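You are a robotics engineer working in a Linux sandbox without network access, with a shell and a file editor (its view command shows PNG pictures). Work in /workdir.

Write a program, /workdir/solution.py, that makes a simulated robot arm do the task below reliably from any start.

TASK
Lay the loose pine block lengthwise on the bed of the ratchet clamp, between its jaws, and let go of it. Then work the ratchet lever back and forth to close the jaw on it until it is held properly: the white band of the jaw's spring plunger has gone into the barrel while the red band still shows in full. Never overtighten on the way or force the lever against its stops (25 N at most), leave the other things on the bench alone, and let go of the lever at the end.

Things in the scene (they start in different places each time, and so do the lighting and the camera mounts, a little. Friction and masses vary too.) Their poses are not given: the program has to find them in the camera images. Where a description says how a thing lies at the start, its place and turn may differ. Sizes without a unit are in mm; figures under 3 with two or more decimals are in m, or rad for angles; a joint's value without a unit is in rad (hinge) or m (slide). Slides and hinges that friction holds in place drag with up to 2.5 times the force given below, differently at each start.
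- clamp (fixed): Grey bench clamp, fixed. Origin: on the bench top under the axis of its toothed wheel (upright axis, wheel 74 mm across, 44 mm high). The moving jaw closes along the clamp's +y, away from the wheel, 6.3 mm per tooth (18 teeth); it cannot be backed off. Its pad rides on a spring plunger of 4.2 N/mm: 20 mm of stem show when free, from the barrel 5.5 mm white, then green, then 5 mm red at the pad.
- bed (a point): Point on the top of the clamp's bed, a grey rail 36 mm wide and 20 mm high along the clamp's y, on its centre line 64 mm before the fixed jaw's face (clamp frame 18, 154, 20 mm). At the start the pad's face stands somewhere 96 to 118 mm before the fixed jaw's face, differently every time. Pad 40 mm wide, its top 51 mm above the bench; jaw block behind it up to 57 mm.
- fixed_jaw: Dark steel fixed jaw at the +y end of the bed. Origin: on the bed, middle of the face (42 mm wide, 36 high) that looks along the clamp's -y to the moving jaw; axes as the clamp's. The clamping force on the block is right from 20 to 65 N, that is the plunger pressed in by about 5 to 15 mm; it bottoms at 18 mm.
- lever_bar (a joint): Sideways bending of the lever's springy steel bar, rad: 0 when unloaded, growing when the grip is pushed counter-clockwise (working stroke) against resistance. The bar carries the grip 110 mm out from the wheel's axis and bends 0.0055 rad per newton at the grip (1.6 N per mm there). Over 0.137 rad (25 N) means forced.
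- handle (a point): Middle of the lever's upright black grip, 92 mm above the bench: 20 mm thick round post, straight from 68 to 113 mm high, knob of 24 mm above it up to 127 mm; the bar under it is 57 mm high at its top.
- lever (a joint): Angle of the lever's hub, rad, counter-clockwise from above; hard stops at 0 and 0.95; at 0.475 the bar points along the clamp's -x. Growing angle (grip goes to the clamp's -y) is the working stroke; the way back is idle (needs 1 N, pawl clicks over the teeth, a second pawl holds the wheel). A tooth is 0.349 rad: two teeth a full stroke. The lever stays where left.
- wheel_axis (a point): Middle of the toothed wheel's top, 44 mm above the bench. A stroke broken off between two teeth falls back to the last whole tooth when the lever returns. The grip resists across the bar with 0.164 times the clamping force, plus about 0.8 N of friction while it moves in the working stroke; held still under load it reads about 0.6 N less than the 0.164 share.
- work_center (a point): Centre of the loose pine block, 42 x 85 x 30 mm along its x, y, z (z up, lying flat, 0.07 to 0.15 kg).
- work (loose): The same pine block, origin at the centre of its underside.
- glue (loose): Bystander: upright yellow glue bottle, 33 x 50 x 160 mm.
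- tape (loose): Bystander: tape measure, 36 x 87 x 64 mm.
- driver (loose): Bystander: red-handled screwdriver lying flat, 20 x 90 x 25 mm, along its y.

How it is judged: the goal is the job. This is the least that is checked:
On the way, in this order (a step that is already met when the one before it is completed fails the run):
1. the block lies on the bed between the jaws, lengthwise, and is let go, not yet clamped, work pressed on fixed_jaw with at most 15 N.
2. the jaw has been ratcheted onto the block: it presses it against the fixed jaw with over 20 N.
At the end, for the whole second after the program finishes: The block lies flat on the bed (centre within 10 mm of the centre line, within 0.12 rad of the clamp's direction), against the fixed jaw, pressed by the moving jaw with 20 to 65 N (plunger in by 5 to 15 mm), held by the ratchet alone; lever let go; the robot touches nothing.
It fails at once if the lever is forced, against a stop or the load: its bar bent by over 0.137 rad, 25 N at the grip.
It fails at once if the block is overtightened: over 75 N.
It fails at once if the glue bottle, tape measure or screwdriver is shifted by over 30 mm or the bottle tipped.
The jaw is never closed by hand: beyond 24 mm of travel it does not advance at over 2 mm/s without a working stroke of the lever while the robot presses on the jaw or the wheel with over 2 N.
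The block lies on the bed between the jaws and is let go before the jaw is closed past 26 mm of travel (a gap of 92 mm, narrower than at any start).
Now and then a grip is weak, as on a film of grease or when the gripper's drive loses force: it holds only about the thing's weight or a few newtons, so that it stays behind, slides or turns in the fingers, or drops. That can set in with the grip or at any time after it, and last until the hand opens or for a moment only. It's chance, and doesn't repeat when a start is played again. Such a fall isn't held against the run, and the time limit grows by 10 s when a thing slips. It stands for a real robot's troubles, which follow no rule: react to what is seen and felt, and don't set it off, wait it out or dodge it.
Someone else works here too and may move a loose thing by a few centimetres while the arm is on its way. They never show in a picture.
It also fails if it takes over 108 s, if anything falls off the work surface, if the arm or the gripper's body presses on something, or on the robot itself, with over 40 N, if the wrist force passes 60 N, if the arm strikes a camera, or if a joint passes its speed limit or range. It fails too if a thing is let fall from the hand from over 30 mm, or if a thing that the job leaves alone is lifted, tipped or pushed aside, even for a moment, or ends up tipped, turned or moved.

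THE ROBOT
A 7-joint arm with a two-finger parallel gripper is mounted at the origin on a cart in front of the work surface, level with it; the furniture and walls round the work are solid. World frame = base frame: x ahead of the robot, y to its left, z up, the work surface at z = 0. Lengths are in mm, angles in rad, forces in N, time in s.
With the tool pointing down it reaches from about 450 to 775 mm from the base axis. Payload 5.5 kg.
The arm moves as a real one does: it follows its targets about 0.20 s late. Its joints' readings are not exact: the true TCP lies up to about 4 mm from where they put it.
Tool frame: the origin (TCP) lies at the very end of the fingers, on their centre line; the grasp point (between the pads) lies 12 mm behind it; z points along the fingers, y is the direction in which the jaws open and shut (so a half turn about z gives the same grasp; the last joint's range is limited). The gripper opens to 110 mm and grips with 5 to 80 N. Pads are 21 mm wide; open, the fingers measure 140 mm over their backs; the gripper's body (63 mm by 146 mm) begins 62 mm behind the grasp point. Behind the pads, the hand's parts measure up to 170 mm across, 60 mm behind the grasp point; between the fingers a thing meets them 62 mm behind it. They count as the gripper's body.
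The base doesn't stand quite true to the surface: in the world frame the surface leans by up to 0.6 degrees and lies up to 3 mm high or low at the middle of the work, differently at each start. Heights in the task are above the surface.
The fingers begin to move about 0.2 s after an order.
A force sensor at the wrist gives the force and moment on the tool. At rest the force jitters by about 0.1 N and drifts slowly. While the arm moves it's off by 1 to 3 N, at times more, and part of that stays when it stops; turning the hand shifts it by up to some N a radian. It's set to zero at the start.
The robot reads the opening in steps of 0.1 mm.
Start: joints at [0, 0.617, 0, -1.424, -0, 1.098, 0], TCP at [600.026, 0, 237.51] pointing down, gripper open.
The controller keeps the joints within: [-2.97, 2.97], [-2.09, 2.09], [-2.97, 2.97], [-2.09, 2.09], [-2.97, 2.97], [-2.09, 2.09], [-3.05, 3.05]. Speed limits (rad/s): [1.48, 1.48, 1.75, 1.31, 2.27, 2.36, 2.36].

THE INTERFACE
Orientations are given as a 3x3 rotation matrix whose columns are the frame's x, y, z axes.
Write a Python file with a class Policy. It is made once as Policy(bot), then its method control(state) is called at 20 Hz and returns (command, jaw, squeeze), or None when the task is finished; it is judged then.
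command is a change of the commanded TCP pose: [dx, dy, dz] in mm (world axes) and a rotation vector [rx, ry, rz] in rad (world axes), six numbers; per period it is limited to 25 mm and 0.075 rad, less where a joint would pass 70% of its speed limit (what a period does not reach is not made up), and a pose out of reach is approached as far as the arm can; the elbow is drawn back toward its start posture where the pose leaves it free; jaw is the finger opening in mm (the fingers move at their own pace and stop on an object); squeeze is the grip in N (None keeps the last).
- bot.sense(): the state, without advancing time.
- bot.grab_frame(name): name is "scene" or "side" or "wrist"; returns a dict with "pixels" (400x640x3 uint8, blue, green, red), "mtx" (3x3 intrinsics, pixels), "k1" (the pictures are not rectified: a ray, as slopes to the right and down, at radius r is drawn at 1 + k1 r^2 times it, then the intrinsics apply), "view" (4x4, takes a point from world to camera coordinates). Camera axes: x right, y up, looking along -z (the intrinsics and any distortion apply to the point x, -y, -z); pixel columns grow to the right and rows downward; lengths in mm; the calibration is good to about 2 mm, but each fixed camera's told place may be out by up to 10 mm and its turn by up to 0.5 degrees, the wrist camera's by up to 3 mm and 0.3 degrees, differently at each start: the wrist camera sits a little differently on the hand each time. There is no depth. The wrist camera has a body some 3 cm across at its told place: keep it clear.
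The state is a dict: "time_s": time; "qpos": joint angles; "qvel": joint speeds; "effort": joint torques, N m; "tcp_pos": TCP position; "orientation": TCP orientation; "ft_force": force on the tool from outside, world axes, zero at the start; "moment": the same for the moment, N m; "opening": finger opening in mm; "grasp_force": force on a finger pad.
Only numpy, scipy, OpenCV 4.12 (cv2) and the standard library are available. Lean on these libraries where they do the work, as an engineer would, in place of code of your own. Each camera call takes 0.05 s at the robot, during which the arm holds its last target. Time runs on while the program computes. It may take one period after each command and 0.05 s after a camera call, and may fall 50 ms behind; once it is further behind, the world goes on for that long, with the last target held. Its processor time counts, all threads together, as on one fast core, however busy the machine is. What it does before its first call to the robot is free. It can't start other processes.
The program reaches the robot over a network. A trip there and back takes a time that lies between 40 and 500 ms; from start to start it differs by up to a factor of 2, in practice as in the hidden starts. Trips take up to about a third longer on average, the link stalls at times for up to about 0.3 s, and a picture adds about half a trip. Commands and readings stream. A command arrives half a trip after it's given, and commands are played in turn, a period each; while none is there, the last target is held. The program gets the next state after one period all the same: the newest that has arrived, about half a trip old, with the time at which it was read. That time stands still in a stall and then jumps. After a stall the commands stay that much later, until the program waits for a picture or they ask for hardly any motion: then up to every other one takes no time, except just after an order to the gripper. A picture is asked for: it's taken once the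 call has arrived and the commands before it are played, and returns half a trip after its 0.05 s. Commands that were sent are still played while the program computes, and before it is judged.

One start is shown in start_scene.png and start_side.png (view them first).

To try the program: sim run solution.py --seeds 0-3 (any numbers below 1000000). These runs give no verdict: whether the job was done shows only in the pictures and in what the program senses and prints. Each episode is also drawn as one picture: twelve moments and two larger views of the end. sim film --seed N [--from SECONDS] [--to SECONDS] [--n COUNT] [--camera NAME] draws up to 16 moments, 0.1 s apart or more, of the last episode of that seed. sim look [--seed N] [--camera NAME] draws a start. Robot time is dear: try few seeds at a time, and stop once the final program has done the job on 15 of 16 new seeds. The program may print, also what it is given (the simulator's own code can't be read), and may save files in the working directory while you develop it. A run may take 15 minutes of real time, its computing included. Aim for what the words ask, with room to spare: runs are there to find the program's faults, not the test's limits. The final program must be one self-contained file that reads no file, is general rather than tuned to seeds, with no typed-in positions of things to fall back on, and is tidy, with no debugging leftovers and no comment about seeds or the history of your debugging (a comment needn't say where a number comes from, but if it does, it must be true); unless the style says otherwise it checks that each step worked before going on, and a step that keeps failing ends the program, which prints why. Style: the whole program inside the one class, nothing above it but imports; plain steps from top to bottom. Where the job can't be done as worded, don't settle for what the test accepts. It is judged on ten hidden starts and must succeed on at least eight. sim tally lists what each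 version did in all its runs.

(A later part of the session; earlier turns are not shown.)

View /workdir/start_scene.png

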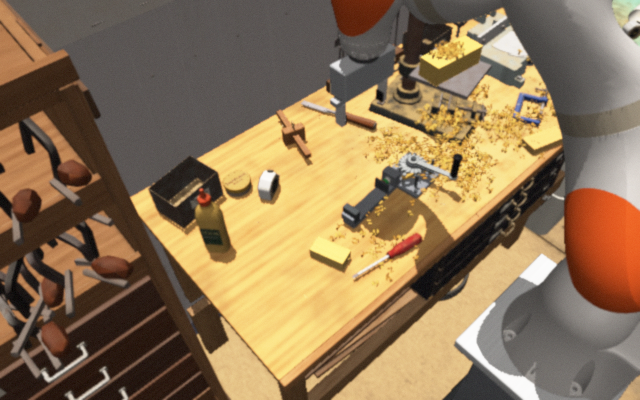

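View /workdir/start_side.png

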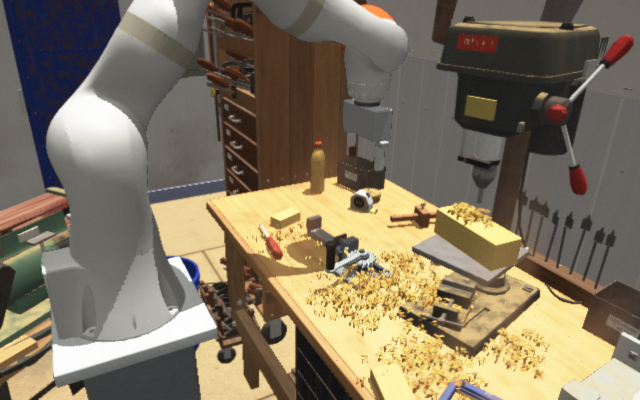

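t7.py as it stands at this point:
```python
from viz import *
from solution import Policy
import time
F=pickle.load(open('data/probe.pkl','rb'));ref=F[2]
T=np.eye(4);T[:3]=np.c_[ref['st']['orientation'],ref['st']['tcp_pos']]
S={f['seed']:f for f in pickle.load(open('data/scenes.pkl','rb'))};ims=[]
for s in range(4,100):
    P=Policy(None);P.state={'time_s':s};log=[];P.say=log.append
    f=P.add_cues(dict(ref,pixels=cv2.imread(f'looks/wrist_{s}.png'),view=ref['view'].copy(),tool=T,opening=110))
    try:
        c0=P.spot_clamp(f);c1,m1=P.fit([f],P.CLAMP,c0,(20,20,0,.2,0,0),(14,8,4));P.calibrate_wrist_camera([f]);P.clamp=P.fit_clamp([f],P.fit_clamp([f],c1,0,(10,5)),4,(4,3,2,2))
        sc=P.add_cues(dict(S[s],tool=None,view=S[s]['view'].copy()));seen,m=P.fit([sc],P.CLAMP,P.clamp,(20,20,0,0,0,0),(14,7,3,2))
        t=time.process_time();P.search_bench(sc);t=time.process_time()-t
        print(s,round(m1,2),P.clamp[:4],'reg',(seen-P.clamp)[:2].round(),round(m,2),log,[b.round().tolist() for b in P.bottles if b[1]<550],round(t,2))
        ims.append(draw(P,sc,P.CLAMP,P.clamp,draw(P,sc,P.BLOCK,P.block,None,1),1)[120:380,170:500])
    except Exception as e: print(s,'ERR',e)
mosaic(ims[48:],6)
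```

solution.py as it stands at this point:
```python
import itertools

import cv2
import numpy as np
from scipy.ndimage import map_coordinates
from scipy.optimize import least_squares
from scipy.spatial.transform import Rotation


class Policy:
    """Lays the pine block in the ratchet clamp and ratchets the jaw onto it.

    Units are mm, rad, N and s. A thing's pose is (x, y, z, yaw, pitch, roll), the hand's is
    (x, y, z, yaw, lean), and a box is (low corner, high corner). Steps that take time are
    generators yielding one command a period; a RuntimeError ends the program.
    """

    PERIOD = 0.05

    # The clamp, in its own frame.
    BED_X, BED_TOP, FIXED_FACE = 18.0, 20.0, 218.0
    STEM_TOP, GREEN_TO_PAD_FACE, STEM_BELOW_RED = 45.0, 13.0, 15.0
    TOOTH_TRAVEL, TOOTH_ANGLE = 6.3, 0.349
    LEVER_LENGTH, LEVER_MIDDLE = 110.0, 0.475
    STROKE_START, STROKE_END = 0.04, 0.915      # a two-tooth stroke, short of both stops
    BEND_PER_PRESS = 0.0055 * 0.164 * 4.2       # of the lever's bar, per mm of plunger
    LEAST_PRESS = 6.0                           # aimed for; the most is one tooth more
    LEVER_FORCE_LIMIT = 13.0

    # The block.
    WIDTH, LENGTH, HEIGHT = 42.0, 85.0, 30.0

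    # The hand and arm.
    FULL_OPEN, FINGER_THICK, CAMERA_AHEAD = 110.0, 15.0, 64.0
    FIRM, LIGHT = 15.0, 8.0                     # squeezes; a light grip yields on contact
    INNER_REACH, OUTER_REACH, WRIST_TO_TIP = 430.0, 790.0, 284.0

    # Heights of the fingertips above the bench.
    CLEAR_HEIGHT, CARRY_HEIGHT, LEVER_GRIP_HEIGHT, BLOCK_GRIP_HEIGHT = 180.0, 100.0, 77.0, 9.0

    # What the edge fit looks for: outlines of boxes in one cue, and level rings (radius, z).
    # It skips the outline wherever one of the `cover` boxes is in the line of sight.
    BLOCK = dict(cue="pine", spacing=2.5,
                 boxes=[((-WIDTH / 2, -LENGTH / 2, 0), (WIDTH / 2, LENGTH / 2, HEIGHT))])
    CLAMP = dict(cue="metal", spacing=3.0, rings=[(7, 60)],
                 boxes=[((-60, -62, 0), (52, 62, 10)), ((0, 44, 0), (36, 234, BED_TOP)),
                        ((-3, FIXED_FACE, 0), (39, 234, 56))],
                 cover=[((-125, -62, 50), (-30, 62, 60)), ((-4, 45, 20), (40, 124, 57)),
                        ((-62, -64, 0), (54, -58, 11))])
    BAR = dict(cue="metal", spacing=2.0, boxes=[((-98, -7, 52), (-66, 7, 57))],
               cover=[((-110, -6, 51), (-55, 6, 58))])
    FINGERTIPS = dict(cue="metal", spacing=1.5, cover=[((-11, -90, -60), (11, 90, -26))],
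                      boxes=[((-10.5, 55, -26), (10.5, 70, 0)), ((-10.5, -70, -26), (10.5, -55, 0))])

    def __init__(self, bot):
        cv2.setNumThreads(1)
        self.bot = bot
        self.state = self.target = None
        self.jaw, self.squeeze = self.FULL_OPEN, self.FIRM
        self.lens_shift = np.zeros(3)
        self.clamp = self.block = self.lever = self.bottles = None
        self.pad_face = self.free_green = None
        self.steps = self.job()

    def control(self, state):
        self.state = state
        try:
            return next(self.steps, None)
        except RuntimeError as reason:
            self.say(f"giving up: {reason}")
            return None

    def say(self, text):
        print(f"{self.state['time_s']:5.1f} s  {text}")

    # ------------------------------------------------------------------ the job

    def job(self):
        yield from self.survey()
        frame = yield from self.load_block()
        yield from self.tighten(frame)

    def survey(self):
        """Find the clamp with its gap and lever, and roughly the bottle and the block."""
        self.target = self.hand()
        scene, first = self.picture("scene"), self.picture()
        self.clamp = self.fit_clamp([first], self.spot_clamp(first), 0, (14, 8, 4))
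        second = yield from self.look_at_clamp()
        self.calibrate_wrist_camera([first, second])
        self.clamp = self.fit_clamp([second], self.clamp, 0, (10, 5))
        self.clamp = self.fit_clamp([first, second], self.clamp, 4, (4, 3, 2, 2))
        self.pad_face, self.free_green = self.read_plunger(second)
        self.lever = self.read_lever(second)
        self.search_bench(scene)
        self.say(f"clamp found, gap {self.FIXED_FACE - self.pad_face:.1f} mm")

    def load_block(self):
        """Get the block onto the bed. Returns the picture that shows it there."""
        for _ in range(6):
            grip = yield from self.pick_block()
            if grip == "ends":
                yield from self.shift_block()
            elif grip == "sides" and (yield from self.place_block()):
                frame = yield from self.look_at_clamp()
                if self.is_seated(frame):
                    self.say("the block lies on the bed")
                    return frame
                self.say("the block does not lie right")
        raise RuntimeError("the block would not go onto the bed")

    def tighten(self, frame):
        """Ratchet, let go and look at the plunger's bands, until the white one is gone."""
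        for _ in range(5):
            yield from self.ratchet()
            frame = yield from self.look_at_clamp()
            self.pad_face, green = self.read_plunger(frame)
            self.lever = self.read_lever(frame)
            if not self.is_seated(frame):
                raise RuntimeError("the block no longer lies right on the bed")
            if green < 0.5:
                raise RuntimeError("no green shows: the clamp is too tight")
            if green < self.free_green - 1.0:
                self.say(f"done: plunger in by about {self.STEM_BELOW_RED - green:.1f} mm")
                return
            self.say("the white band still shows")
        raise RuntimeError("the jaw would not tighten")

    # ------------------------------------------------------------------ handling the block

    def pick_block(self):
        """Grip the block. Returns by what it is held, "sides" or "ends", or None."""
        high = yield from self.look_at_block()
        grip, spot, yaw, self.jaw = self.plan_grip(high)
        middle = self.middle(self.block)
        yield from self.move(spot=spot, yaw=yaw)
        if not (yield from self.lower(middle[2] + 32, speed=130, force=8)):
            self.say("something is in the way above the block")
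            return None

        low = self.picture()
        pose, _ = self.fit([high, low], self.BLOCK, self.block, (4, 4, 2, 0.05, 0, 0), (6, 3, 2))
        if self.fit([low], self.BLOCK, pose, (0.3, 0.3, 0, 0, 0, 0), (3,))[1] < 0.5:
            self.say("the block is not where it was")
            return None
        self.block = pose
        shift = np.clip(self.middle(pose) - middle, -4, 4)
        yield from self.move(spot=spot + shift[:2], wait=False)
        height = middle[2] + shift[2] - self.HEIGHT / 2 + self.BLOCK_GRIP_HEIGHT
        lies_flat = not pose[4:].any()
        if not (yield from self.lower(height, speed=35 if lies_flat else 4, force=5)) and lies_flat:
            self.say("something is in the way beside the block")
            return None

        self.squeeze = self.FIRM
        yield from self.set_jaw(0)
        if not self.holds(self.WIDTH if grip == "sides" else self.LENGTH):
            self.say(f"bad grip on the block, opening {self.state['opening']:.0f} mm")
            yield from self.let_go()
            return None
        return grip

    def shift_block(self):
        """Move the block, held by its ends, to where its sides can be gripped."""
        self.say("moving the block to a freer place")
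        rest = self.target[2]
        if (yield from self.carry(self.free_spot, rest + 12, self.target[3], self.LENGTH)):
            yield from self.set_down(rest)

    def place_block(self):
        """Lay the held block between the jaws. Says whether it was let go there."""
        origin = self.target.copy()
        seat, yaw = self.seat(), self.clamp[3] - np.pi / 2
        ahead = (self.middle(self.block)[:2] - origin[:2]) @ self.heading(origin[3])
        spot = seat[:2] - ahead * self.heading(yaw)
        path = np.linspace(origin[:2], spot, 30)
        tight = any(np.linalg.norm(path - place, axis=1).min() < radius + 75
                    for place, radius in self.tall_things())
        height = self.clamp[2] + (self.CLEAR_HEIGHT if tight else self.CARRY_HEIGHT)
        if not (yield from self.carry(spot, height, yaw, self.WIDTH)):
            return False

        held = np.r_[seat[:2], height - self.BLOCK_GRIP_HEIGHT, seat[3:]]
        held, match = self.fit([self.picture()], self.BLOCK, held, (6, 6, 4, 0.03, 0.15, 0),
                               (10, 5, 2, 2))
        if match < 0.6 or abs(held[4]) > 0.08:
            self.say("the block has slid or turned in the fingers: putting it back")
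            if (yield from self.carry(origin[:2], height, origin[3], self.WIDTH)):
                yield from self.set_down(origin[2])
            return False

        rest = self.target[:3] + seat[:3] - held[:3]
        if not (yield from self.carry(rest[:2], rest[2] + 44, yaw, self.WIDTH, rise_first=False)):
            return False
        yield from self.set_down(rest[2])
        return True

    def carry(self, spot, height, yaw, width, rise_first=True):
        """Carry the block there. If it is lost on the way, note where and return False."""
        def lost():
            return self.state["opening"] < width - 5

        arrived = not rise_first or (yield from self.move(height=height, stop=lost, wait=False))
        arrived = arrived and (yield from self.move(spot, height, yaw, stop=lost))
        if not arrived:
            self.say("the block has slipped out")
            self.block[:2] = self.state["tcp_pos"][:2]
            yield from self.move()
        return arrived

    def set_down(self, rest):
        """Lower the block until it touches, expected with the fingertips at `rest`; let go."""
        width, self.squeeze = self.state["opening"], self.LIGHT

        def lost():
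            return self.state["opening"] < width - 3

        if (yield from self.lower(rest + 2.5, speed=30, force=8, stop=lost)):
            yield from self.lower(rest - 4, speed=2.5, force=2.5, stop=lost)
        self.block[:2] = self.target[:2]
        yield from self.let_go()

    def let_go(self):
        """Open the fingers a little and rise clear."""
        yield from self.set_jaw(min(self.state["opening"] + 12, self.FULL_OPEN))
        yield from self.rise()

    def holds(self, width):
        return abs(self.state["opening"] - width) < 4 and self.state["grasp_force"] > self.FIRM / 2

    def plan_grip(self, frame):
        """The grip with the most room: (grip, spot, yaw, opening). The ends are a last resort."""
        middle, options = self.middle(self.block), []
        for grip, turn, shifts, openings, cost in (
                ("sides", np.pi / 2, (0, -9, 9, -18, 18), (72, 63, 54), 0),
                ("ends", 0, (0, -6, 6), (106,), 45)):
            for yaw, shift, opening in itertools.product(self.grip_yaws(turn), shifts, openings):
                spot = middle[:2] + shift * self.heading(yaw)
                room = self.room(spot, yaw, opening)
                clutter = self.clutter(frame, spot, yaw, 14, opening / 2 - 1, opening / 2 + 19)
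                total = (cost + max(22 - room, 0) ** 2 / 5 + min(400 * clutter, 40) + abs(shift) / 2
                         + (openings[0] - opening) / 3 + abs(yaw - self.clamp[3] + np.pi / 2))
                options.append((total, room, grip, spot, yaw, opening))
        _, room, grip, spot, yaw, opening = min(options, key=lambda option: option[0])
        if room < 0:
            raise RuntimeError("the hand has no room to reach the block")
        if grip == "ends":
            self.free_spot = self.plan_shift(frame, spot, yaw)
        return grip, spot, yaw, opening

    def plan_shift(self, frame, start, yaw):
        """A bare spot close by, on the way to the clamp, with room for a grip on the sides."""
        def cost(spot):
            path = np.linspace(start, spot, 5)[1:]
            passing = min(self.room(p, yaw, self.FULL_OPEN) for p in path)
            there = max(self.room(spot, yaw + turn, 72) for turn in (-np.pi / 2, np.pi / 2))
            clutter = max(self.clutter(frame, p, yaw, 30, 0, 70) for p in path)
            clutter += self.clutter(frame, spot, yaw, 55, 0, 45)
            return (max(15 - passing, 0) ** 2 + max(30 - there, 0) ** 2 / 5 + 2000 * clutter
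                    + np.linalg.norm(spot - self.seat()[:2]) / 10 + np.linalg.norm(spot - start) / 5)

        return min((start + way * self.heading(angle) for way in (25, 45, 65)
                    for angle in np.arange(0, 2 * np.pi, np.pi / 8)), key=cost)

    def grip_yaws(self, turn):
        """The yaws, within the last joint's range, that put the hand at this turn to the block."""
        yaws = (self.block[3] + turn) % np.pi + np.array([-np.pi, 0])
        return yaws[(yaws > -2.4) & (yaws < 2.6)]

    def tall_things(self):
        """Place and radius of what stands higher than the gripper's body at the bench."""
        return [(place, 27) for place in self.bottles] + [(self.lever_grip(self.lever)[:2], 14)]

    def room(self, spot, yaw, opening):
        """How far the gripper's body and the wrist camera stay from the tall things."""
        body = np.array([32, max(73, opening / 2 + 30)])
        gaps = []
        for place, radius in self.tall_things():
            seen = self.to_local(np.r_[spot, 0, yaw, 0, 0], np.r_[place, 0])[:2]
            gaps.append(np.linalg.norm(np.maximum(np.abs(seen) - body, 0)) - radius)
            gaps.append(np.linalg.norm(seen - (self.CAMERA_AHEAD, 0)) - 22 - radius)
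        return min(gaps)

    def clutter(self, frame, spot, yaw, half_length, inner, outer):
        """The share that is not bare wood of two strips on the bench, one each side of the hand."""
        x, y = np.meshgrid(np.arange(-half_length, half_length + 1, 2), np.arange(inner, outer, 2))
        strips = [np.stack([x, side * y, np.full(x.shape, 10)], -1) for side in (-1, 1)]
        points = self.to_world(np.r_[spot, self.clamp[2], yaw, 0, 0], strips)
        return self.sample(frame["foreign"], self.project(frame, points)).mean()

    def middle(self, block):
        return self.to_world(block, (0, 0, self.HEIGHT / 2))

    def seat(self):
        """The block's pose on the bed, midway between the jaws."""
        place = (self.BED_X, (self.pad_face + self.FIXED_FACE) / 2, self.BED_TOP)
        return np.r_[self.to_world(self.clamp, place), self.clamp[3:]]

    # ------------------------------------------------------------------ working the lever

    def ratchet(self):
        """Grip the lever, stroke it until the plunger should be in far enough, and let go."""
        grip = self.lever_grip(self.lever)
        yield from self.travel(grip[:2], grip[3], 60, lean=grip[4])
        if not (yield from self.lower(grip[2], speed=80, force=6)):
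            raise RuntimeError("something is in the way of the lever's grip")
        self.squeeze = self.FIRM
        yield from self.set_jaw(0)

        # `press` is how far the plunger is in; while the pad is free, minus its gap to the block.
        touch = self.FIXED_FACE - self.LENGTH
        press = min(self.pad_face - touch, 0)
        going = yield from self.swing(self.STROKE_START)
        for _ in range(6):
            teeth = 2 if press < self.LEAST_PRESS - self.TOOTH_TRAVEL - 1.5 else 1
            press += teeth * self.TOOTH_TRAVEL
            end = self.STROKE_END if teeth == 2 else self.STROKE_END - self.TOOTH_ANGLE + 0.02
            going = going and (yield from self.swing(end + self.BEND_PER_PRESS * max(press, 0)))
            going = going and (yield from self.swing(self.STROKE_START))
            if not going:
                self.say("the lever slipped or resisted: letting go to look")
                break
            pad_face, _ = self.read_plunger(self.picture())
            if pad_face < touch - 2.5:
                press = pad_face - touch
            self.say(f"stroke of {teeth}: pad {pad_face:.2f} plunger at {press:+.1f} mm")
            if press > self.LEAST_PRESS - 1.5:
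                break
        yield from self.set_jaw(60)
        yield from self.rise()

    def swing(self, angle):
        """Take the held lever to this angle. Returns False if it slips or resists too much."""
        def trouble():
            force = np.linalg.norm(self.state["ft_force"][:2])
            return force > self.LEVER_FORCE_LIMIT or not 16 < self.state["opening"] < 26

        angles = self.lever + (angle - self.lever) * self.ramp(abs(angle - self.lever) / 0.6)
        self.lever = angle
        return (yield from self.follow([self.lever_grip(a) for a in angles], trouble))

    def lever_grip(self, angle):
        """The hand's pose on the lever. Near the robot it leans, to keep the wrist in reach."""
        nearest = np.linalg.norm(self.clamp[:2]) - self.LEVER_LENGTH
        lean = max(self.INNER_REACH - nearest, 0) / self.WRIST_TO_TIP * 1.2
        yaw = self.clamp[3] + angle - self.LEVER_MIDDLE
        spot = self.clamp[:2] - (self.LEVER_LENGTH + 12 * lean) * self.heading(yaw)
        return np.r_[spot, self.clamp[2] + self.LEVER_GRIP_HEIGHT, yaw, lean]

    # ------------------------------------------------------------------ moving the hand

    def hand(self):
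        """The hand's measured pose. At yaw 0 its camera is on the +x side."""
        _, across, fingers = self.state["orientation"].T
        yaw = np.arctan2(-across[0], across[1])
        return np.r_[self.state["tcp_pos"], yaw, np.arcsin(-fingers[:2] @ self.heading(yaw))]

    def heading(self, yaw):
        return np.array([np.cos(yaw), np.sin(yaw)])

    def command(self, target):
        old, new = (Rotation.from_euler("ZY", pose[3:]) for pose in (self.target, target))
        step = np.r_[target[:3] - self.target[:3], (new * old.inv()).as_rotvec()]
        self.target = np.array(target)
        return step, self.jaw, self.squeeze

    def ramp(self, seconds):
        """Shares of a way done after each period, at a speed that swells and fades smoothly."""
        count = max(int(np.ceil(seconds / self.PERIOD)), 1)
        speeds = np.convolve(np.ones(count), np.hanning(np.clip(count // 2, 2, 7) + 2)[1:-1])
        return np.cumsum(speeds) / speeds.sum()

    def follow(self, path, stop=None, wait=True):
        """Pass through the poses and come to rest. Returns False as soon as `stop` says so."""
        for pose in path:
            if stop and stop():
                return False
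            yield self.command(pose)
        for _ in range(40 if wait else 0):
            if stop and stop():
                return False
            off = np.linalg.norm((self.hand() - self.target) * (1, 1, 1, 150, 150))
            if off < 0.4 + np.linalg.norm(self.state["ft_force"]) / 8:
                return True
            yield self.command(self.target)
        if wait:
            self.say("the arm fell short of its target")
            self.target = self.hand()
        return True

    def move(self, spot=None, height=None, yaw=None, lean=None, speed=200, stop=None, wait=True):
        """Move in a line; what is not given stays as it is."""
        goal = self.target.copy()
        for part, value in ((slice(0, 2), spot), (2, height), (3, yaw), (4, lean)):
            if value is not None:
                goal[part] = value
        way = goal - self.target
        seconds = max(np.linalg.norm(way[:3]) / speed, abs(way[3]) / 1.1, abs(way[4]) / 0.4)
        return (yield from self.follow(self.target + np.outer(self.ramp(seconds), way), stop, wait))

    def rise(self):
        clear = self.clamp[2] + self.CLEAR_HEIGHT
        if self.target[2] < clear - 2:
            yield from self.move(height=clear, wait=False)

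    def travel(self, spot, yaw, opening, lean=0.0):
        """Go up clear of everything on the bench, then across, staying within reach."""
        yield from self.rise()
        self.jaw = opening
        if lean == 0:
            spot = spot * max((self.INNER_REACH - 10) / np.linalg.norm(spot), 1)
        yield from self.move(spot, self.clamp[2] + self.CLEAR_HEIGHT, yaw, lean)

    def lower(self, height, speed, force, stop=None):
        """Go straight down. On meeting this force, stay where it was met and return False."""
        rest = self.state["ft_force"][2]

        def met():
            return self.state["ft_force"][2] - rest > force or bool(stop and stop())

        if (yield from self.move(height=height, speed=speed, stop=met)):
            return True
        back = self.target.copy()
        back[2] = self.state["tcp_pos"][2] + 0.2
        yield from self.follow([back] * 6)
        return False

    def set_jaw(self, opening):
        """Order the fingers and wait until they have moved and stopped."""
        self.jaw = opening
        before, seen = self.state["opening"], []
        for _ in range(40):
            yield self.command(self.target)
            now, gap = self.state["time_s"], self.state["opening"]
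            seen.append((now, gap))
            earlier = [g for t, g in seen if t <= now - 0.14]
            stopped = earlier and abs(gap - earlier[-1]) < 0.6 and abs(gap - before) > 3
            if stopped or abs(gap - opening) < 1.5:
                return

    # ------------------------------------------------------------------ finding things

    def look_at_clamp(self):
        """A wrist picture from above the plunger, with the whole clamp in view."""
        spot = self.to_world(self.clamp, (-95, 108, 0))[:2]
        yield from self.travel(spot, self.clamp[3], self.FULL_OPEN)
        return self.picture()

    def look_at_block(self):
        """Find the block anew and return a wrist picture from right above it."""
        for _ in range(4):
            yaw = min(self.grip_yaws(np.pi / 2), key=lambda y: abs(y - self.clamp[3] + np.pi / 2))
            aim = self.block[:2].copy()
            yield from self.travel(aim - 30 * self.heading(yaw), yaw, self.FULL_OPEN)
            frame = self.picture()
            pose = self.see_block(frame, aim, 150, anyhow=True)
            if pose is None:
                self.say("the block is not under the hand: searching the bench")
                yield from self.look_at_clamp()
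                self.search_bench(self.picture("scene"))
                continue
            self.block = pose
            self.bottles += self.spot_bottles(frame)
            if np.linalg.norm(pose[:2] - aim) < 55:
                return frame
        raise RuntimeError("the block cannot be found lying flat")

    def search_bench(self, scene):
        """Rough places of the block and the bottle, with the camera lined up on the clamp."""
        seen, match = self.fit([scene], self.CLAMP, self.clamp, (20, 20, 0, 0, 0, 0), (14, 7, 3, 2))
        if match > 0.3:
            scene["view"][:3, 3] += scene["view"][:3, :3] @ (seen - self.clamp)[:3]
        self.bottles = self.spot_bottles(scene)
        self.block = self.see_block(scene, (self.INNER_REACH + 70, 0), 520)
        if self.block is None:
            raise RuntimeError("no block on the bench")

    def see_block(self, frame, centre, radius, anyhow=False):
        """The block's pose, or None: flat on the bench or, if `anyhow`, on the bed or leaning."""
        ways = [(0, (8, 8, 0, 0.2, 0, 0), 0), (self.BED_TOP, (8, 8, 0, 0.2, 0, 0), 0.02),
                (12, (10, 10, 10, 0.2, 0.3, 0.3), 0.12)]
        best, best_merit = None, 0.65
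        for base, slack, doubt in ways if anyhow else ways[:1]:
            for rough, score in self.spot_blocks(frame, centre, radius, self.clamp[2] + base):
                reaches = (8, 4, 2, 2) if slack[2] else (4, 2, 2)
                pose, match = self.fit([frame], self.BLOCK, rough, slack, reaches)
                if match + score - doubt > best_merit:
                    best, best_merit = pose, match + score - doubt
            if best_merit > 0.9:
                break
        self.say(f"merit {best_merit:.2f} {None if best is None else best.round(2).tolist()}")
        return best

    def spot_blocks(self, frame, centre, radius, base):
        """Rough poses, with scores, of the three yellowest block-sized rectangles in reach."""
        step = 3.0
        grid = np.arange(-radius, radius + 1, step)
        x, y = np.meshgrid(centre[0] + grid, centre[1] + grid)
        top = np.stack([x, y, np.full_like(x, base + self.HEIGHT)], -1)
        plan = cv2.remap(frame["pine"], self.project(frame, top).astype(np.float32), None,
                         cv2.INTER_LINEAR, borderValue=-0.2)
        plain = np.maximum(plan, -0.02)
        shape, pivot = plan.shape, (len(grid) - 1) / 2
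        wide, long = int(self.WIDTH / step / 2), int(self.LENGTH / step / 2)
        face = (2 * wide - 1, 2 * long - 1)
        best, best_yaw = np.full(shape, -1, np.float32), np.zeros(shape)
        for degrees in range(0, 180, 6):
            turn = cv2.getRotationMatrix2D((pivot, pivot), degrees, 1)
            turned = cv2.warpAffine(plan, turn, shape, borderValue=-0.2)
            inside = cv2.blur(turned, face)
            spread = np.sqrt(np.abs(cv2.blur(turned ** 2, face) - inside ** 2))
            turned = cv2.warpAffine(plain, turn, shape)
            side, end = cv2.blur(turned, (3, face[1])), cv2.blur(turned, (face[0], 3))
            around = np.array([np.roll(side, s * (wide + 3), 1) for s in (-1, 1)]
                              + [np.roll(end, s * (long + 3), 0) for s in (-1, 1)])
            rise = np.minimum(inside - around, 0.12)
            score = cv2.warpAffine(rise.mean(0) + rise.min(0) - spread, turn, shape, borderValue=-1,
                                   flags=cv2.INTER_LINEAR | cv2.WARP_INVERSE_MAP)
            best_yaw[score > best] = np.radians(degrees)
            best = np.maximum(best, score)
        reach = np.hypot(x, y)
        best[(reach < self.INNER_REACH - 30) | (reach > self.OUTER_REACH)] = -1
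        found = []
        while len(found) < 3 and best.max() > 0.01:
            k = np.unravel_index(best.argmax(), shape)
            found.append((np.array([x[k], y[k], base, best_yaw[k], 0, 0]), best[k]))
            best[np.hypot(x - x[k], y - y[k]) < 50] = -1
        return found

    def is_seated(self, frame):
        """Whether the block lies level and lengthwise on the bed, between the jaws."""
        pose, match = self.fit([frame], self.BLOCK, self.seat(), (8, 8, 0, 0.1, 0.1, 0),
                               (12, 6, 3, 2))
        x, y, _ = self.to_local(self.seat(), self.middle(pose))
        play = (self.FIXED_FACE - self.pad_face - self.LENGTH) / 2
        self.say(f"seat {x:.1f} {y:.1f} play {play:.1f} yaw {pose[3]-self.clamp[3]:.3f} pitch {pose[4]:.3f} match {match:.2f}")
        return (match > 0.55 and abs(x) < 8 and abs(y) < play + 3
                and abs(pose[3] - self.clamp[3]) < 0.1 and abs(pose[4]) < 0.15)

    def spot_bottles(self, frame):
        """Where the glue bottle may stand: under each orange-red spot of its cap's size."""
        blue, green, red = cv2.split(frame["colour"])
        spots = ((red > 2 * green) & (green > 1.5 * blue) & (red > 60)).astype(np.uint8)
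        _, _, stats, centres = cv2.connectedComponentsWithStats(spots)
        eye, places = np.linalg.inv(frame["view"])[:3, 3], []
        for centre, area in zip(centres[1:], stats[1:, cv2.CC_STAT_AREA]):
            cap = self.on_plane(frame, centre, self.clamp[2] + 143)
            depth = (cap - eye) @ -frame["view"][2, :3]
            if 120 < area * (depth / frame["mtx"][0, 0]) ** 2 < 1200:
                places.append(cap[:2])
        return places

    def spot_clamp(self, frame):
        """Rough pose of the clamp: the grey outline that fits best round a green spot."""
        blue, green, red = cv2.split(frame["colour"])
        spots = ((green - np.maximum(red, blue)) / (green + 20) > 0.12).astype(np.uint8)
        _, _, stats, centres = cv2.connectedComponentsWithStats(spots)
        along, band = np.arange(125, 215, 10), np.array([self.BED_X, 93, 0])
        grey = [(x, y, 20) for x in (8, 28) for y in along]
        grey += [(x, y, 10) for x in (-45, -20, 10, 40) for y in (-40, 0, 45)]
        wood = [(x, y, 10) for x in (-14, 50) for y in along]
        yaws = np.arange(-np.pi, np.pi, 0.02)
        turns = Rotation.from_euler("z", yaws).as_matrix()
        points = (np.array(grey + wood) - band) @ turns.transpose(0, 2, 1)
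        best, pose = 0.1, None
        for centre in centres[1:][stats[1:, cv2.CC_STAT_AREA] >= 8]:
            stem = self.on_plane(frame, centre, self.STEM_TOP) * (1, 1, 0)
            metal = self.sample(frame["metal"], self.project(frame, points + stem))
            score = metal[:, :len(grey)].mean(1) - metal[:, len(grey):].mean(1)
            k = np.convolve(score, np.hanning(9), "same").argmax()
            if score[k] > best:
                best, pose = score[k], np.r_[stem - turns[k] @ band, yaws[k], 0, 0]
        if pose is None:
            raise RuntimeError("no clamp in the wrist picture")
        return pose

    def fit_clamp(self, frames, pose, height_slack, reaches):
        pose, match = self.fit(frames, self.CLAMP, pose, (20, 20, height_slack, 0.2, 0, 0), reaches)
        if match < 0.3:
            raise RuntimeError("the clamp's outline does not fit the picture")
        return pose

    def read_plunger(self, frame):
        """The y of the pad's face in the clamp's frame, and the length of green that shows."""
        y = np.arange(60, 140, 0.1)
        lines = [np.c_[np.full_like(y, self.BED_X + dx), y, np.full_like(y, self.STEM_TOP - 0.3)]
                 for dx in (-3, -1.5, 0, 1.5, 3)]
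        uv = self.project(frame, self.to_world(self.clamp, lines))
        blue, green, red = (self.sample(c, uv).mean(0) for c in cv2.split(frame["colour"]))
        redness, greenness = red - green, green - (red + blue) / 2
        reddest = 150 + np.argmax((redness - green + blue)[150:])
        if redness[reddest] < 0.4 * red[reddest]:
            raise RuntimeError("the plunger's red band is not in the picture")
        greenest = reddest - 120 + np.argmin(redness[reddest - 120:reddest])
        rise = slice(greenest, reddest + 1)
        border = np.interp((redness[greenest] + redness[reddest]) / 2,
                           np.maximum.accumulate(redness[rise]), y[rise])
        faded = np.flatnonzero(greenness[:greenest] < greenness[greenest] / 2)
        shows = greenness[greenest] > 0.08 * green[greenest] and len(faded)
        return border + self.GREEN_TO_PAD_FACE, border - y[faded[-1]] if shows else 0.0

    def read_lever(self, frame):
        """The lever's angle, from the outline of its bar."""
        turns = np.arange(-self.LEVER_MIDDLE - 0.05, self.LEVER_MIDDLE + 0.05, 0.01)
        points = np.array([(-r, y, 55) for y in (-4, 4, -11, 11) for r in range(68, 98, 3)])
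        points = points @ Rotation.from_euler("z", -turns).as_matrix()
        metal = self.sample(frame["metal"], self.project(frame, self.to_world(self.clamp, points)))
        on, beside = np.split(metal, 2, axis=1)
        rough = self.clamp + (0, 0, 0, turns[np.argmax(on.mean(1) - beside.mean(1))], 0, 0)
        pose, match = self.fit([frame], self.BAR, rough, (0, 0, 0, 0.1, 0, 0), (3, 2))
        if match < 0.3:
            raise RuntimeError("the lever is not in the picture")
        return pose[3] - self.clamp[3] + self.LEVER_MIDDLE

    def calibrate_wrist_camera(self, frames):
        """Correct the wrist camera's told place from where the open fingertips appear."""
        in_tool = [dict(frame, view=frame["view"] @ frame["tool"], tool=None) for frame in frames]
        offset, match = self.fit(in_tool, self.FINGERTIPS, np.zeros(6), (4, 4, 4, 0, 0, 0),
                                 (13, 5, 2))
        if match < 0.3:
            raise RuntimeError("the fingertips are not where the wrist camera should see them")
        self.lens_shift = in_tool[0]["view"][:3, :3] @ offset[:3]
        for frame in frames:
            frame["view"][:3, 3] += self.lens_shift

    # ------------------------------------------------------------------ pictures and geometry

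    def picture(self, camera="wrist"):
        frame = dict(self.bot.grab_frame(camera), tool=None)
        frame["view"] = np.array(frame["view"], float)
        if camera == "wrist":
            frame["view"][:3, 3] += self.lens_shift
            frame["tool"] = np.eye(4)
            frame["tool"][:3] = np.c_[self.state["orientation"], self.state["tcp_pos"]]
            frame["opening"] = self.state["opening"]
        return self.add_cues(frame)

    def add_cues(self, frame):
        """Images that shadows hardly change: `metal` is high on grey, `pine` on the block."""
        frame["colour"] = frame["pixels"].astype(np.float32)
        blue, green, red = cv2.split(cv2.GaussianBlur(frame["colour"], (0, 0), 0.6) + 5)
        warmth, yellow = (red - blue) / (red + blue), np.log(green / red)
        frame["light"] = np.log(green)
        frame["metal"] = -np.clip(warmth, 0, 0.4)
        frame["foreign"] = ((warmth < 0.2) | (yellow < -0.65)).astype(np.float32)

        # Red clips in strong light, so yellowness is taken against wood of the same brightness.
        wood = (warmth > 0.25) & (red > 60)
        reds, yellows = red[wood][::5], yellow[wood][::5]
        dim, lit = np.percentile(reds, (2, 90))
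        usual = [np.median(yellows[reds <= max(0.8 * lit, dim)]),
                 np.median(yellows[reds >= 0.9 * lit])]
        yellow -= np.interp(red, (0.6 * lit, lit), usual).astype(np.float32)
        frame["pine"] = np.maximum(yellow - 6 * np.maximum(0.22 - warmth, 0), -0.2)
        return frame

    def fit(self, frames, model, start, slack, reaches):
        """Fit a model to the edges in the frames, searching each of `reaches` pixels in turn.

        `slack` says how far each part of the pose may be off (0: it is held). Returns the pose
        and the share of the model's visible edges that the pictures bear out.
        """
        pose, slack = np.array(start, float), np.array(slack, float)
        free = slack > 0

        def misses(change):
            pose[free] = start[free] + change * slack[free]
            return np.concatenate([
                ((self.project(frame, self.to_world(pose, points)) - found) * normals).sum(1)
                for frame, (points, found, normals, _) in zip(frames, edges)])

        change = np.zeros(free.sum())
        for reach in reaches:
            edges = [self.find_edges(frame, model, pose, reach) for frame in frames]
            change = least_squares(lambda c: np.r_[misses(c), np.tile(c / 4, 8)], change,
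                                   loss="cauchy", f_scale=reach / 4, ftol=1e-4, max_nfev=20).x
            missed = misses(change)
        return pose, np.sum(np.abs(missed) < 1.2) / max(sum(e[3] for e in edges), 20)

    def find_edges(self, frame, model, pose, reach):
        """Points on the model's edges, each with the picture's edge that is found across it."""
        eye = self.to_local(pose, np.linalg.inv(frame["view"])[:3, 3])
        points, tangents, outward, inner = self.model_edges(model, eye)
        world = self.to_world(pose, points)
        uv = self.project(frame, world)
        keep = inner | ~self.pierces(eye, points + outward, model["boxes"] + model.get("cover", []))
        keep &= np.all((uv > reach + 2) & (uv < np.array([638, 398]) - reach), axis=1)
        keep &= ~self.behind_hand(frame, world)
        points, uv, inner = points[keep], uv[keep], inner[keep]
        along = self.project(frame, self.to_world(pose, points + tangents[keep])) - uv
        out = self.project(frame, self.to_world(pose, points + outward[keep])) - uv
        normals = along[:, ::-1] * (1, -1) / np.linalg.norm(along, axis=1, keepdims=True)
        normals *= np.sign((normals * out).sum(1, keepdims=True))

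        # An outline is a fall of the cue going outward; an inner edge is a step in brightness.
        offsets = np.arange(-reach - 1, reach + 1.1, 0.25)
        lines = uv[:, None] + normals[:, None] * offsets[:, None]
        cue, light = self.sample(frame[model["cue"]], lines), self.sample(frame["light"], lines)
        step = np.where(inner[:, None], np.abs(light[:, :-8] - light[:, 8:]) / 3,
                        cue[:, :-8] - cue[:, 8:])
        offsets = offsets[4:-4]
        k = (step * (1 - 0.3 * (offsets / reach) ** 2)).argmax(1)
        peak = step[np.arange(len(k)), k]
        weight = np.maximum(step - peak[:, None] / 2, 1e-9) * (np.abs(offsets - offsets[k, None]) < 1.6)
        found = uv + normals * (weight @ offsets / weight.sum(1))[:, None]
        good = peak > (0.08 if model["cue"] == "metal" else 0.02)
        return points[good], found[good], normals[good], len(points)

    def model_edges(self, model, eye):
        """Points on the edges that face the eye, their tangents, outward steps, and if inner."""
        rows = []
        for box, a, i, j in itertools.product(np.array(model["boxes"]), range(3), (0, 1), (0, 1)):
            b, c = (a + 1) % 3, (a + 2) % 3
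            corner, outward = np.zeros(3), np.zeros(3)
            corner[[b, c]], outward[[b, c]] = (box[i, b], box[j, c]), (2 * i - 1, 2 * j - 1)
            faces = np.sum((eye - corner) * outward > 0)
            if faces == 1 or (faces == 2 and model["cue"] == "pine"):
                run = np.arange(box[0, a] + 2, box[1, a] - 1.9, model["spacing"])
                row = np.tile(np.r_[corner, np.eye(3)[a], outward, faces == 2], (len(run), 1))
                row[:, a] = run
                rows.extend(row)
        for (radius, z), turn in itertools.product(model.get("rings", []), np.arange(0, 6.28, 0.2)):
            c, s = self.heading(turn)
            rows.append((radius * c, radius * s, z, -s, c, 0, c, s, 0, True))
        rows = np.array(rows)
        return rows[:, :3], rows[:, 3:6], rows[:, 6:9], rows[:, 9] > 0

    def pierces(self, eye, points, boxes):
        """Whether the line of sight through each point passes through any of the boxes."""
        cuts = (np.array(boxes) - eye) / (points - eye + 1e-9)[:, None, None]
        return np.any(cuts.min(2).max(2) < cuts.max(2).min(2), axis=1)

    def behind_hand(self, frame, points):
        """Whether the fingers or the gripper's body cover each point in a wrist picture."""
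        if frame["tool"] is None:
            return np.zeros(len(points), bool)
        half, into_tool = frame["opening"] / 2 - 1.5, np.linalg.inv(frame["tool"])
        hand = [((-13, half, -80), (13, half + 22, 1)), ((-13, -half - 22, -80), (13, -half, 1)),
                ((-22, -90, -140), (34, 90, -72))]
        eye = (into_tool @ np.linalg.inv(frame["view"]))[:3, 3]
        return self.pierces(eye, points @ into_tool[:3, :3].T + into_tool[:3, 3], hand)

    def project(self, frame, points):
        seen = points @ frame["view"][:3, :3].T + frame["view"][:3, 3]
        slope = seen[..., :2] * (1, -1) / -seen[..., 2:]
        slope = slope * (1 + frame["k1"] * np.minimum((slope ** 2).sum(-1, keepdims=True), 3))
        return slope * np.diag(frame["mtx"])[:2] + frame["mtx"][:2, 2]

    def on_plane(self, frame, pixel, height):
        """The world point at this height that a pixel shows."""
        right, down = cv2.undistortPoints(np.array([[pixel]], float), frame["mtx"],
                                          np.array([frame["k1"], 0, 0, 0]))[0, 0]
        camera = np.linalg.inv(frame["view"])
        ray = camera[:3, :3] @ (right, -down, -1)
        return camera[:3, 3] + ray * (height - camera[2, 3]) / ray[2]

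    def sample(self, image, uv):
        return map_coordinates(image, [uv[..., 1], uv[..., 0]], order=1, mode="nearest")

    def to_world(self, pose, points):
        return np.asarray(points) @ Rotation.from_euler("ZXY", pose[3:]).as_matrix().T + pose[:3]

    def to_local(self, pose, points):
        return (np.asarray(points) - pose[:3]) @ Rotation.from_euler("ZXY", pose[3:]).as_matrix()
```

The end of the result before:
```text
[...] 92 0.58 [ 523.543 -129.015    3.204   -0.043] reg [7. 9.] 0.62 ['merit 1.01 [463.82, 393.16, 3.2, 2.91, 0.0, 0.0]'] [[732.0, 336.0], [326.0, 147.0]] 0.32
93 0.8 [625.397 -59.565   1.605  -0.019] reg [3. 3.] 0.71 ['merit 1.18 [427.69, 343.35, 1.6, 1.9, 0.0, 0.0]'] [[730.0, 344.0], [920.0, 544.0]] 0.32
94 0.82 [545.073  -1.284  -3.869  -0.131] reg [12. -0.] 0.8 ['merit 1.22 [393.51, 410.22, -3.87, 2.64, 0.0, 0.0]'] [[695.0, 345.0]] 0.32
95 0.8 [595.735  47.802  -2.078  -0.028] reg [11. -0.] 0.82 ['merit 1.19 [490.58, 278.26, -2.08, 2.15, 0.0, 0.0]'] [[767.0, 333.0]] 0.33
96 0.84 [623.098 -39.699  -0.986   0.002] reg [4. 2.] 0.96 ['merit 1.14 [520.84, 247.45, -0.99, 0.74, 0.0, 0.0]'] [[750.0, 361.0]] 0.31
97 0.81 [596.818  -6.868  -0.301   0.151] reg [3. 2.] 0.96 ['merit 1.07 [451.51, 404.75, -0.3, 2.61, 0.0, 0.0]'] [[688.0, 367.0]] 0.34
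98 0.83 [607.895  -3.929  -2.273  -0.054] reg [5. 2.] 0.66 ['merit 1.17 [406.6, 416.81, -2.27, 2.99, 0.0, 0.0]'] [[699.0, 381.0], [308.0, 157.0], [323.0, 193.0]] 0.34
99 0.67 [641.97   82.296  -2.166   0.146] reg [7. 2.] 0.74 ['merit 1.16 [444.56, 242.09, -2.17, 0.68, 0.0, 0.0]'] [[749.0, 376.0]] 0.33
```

```bash
cd /workdir; python3 - <<'E'
s=open('solution.py').read()
a=s.index("        blue, green, red = cv2.split(frame[\"colour\"])\n        spots = ((red > 2 * green)");b=s.index("    def spot_clamp")
s=s[:a]+'''        blue, green, red = cv2.split(frame["colour"])
        spots = ((red > 2 * green) & (red > 60)).astype(np.uint8)
        _, labels, stats, centres = cv2.connectedComponentsWithStats(spots)
        eye, places = np.linalg.inv(frame["view"])[:3, 3], []
        for k in np.flatnonzero(stats[:, cv2.CC_STAT_AREA] > 20):
            cap = self.on_plane(frame, centres[k], self.clamp[2] + 143)
            scale = (eye - cap) @ frame["view"][2, :3] / frame["mtx"][0, 0]
            if 120 < stats[k, cv2.CC_STAT_AREA] * scale ** 2 < 1200:
                spot = labels == k
                sides = cv2.minAreaRect(cv2.findNonZero(spot.astype(np.uint8)))[1]
                if max(sides) < 2.4 * min(sides) and green[spot].sum() > 1.5 * blue[spot].sum():
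                    places.append(cap[:2])
        return places

'''+s[b:]
s=s.replace('''                 cover=[((-125, -62, 50), (-30, 62, 60)), ((-4, 45, 20), (40, 124, 57)),
                        ((-62, -64, 0), (54, -58, 11))])''','''                 cover=[((-4, 45, 20), (40, 124, 57))])''')
s=s.replace('''        step = np.where(inner[:, None], np.abs(light[:, :-8] - light[:, 8:]) / 3,
                        cue[:, :-8] - cue[:, 8:])
''','''        brighter = (light[:, 8:] - light[:, :-8]) / 3
        step = np.where(inner[:, None], brighter if "rings" in model else np.abs(brighter),
                        cue[:, :-8] - cue[:, 8:])
''')
s=s.replace("and level rings (radius, z).","and dark discs (radius, z).").replace('"rings"','"discs"').replace("rings=","discs=")
open('solution.py','w').write(s)
E
python3 t7.py | sed "s/\['merit.*'\]//" | awk 'NR%4==1 || /^(38|86|17|29|10|35|80|92|48|75) / || /\], \[/ || /\[\]/'
```

```text
4 0.76 [540.112  67.054   1.329  -0.112] reg [6. 4.] 0.8  [[748.0, 337.0]] 0.34
8 0.81 [626.64  -34.741  -5.47    0.089] reg [9. 2.] 0.65  [[721.0, 312.0]] 0.33
9 0.84 [620.831 -64.206  -1.2     0.091] reg [3. 4.] 0.85  [[960.0, 544.0], [677.0, 380.0]] 0.34
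10 0.65 [ 541.234 -152.187   -6.023   -0.098] reg [12.  0.] 0.8  [[705.0, 364.0]] 0.36
12 0.74 [630.489 -63.747  -1.577  -0.092] reg [2. 4.] 0.9  [[724.0, 378.0]] 0.37
16 0.72 [608.301 -75.638   2.564  -0.039] reg [4. 9.] 0.7  [[719.0, 374.0]] 0.35
17 0.73 [ 609.032 -137.053   -3.199   -0.036] reg [6. 6.] 0.76  [[761.0, 321.0]] 0.35
20 0.73 [534.601 -99.216   1.534   0.011] reg [10.  4.] 0.84  [[750.0, 318.0]] 0.32
22 0.59 [ 549.053 -162.926   -4.488    0.055] reg [7. 3.] 0.68  [[951.0, 542.0], [721.0, 309.0]] 0.34
24 0.7 [ 622.906 -121.286   -3.706    0.012] reg [7. 1.] 0.85  [[741.0, 393.0]] 0.33
28 0.78 [554.82  -85.389  -2.604  -0.133] reg [6. 5.] 0.74  [[697.0, 376.0]] 0.36
29 0.7 [ 585.676 -112.946   -4.118   -0.062] reg [5. 4.] 0.75  [[737.0, 392.0]] 0.37
32 0.79 [566.704  87.352  -2.607  -0.046] reg [7. 4.] 0.79  [[740.0, 388.0]] 0.34
35 0.58 [ 529.884 -136.292   -7.663    0.142] reg [11. -1.] 0.59  [[726.0, 351.0]] 0.34
36 0.81 [664.256 -36.435  -1.953  -0.022] reg [6. 5.] 0.8  [[722.0, 337.0]] 0.33
38 0.54 [ 517.623 -155.322   -2.998    0.036] reg [8. 4.] 0.55  [[756.0, 324.0]] 0.33
40 0.7 [547.437 -79.823  -0.732  -0.119] reg [6. 4.] 0.67  [[735.0, 351.0]] 0.33
44 0.82 [ 525.756 -104.46    -4.223    0.082] reg [10.  2.] 0.8  [[738.0, 326.0]] 0.32
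48 0.72 [662.241 -46.484  -5.47    0.064] reg [6. 2.] 0.64  [[716.0, 303.0]] 0.34
52 0.74 [536.577 -75.739  -5.81   -0.142] reg [10.  2.] 0.82  [[714.0, 383.0]] 0.37
55 0.82 [583.177 -42.766  -3.569  -0.07 ] reg [8. 3.] 0.65  [[690.0, 355.0], [318.0, 139.0]] 0.34
56 0.82 [563.77  -75.615  -2.122   0.073] reg [10.  2.] 0.85  [[750.0, 323.0]] 0.38
60 0.81 [561.69   13.454  -3.947   0.154] reg [6. 3.] 0.88  [[735.0, 340.0]] 0.34
64 0.76 [614.535 -39.52   -3.777  -0.045] reg [8. 1.] 0.86  [[735.0, 351.0]] 0.35
68 0.85 [588.546  82.587  -1.704   0.046] reg [5. 2.] 0.86  [[720.0, 329.0]] 0.35
72 0.76 [ 549.92  -100.057   -2.817   -0.108] reg [9. 4.] 0.85  [[685.0, 328.0]] 0.33
75 0.62 [ 478.509 -148.19   -13.278    0.055] reg [18. -4.] 0.82  [[757.0, 325.0]] 0.35
76 0.83 [637.92  -44.501  -1.414   0.072] reg [5. 9.] 0.93  [[708.0, 339.0]] 0.36
80 0.65 [586.717 -98.776  -9.801   0.038] reg [12.  3.] 0.73  [[729.0, 316.0]] 0.33
84 0.82 [648.835  -5.661  -2.435   0.123] reg [6. 5.] 0.73  [[718.0, 373.0]] 0.36
86 0.61 [ 532.379 -151.272   -1.863   -0.034] reg [5. 3.] 0.83  [[928.0, 544.0], [722.0, 351.0]] 0.33
88 0.84 [677.071 -56.797  -0.855   0.06 ] reg [4. 5.] 0.88  [[715.0, 343.0]] 0.36
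92 0.54 [ 521.205 -131.376   -6.181   -0.042] reg [13.  7.] 0.75  [[734.0, 335.0]] 0.33
93 0.79 [625.601 -59.434   0.718  -0.017] reg [4. 3.] 0.71  [[730.0, 343.0], [921.0, 544.0]] 0.35
96 0.83 [623.233 -39.723  -1.222   0.003] reg [4. 2.] 0.9  [[750.0, 360.0]] 0.34
```

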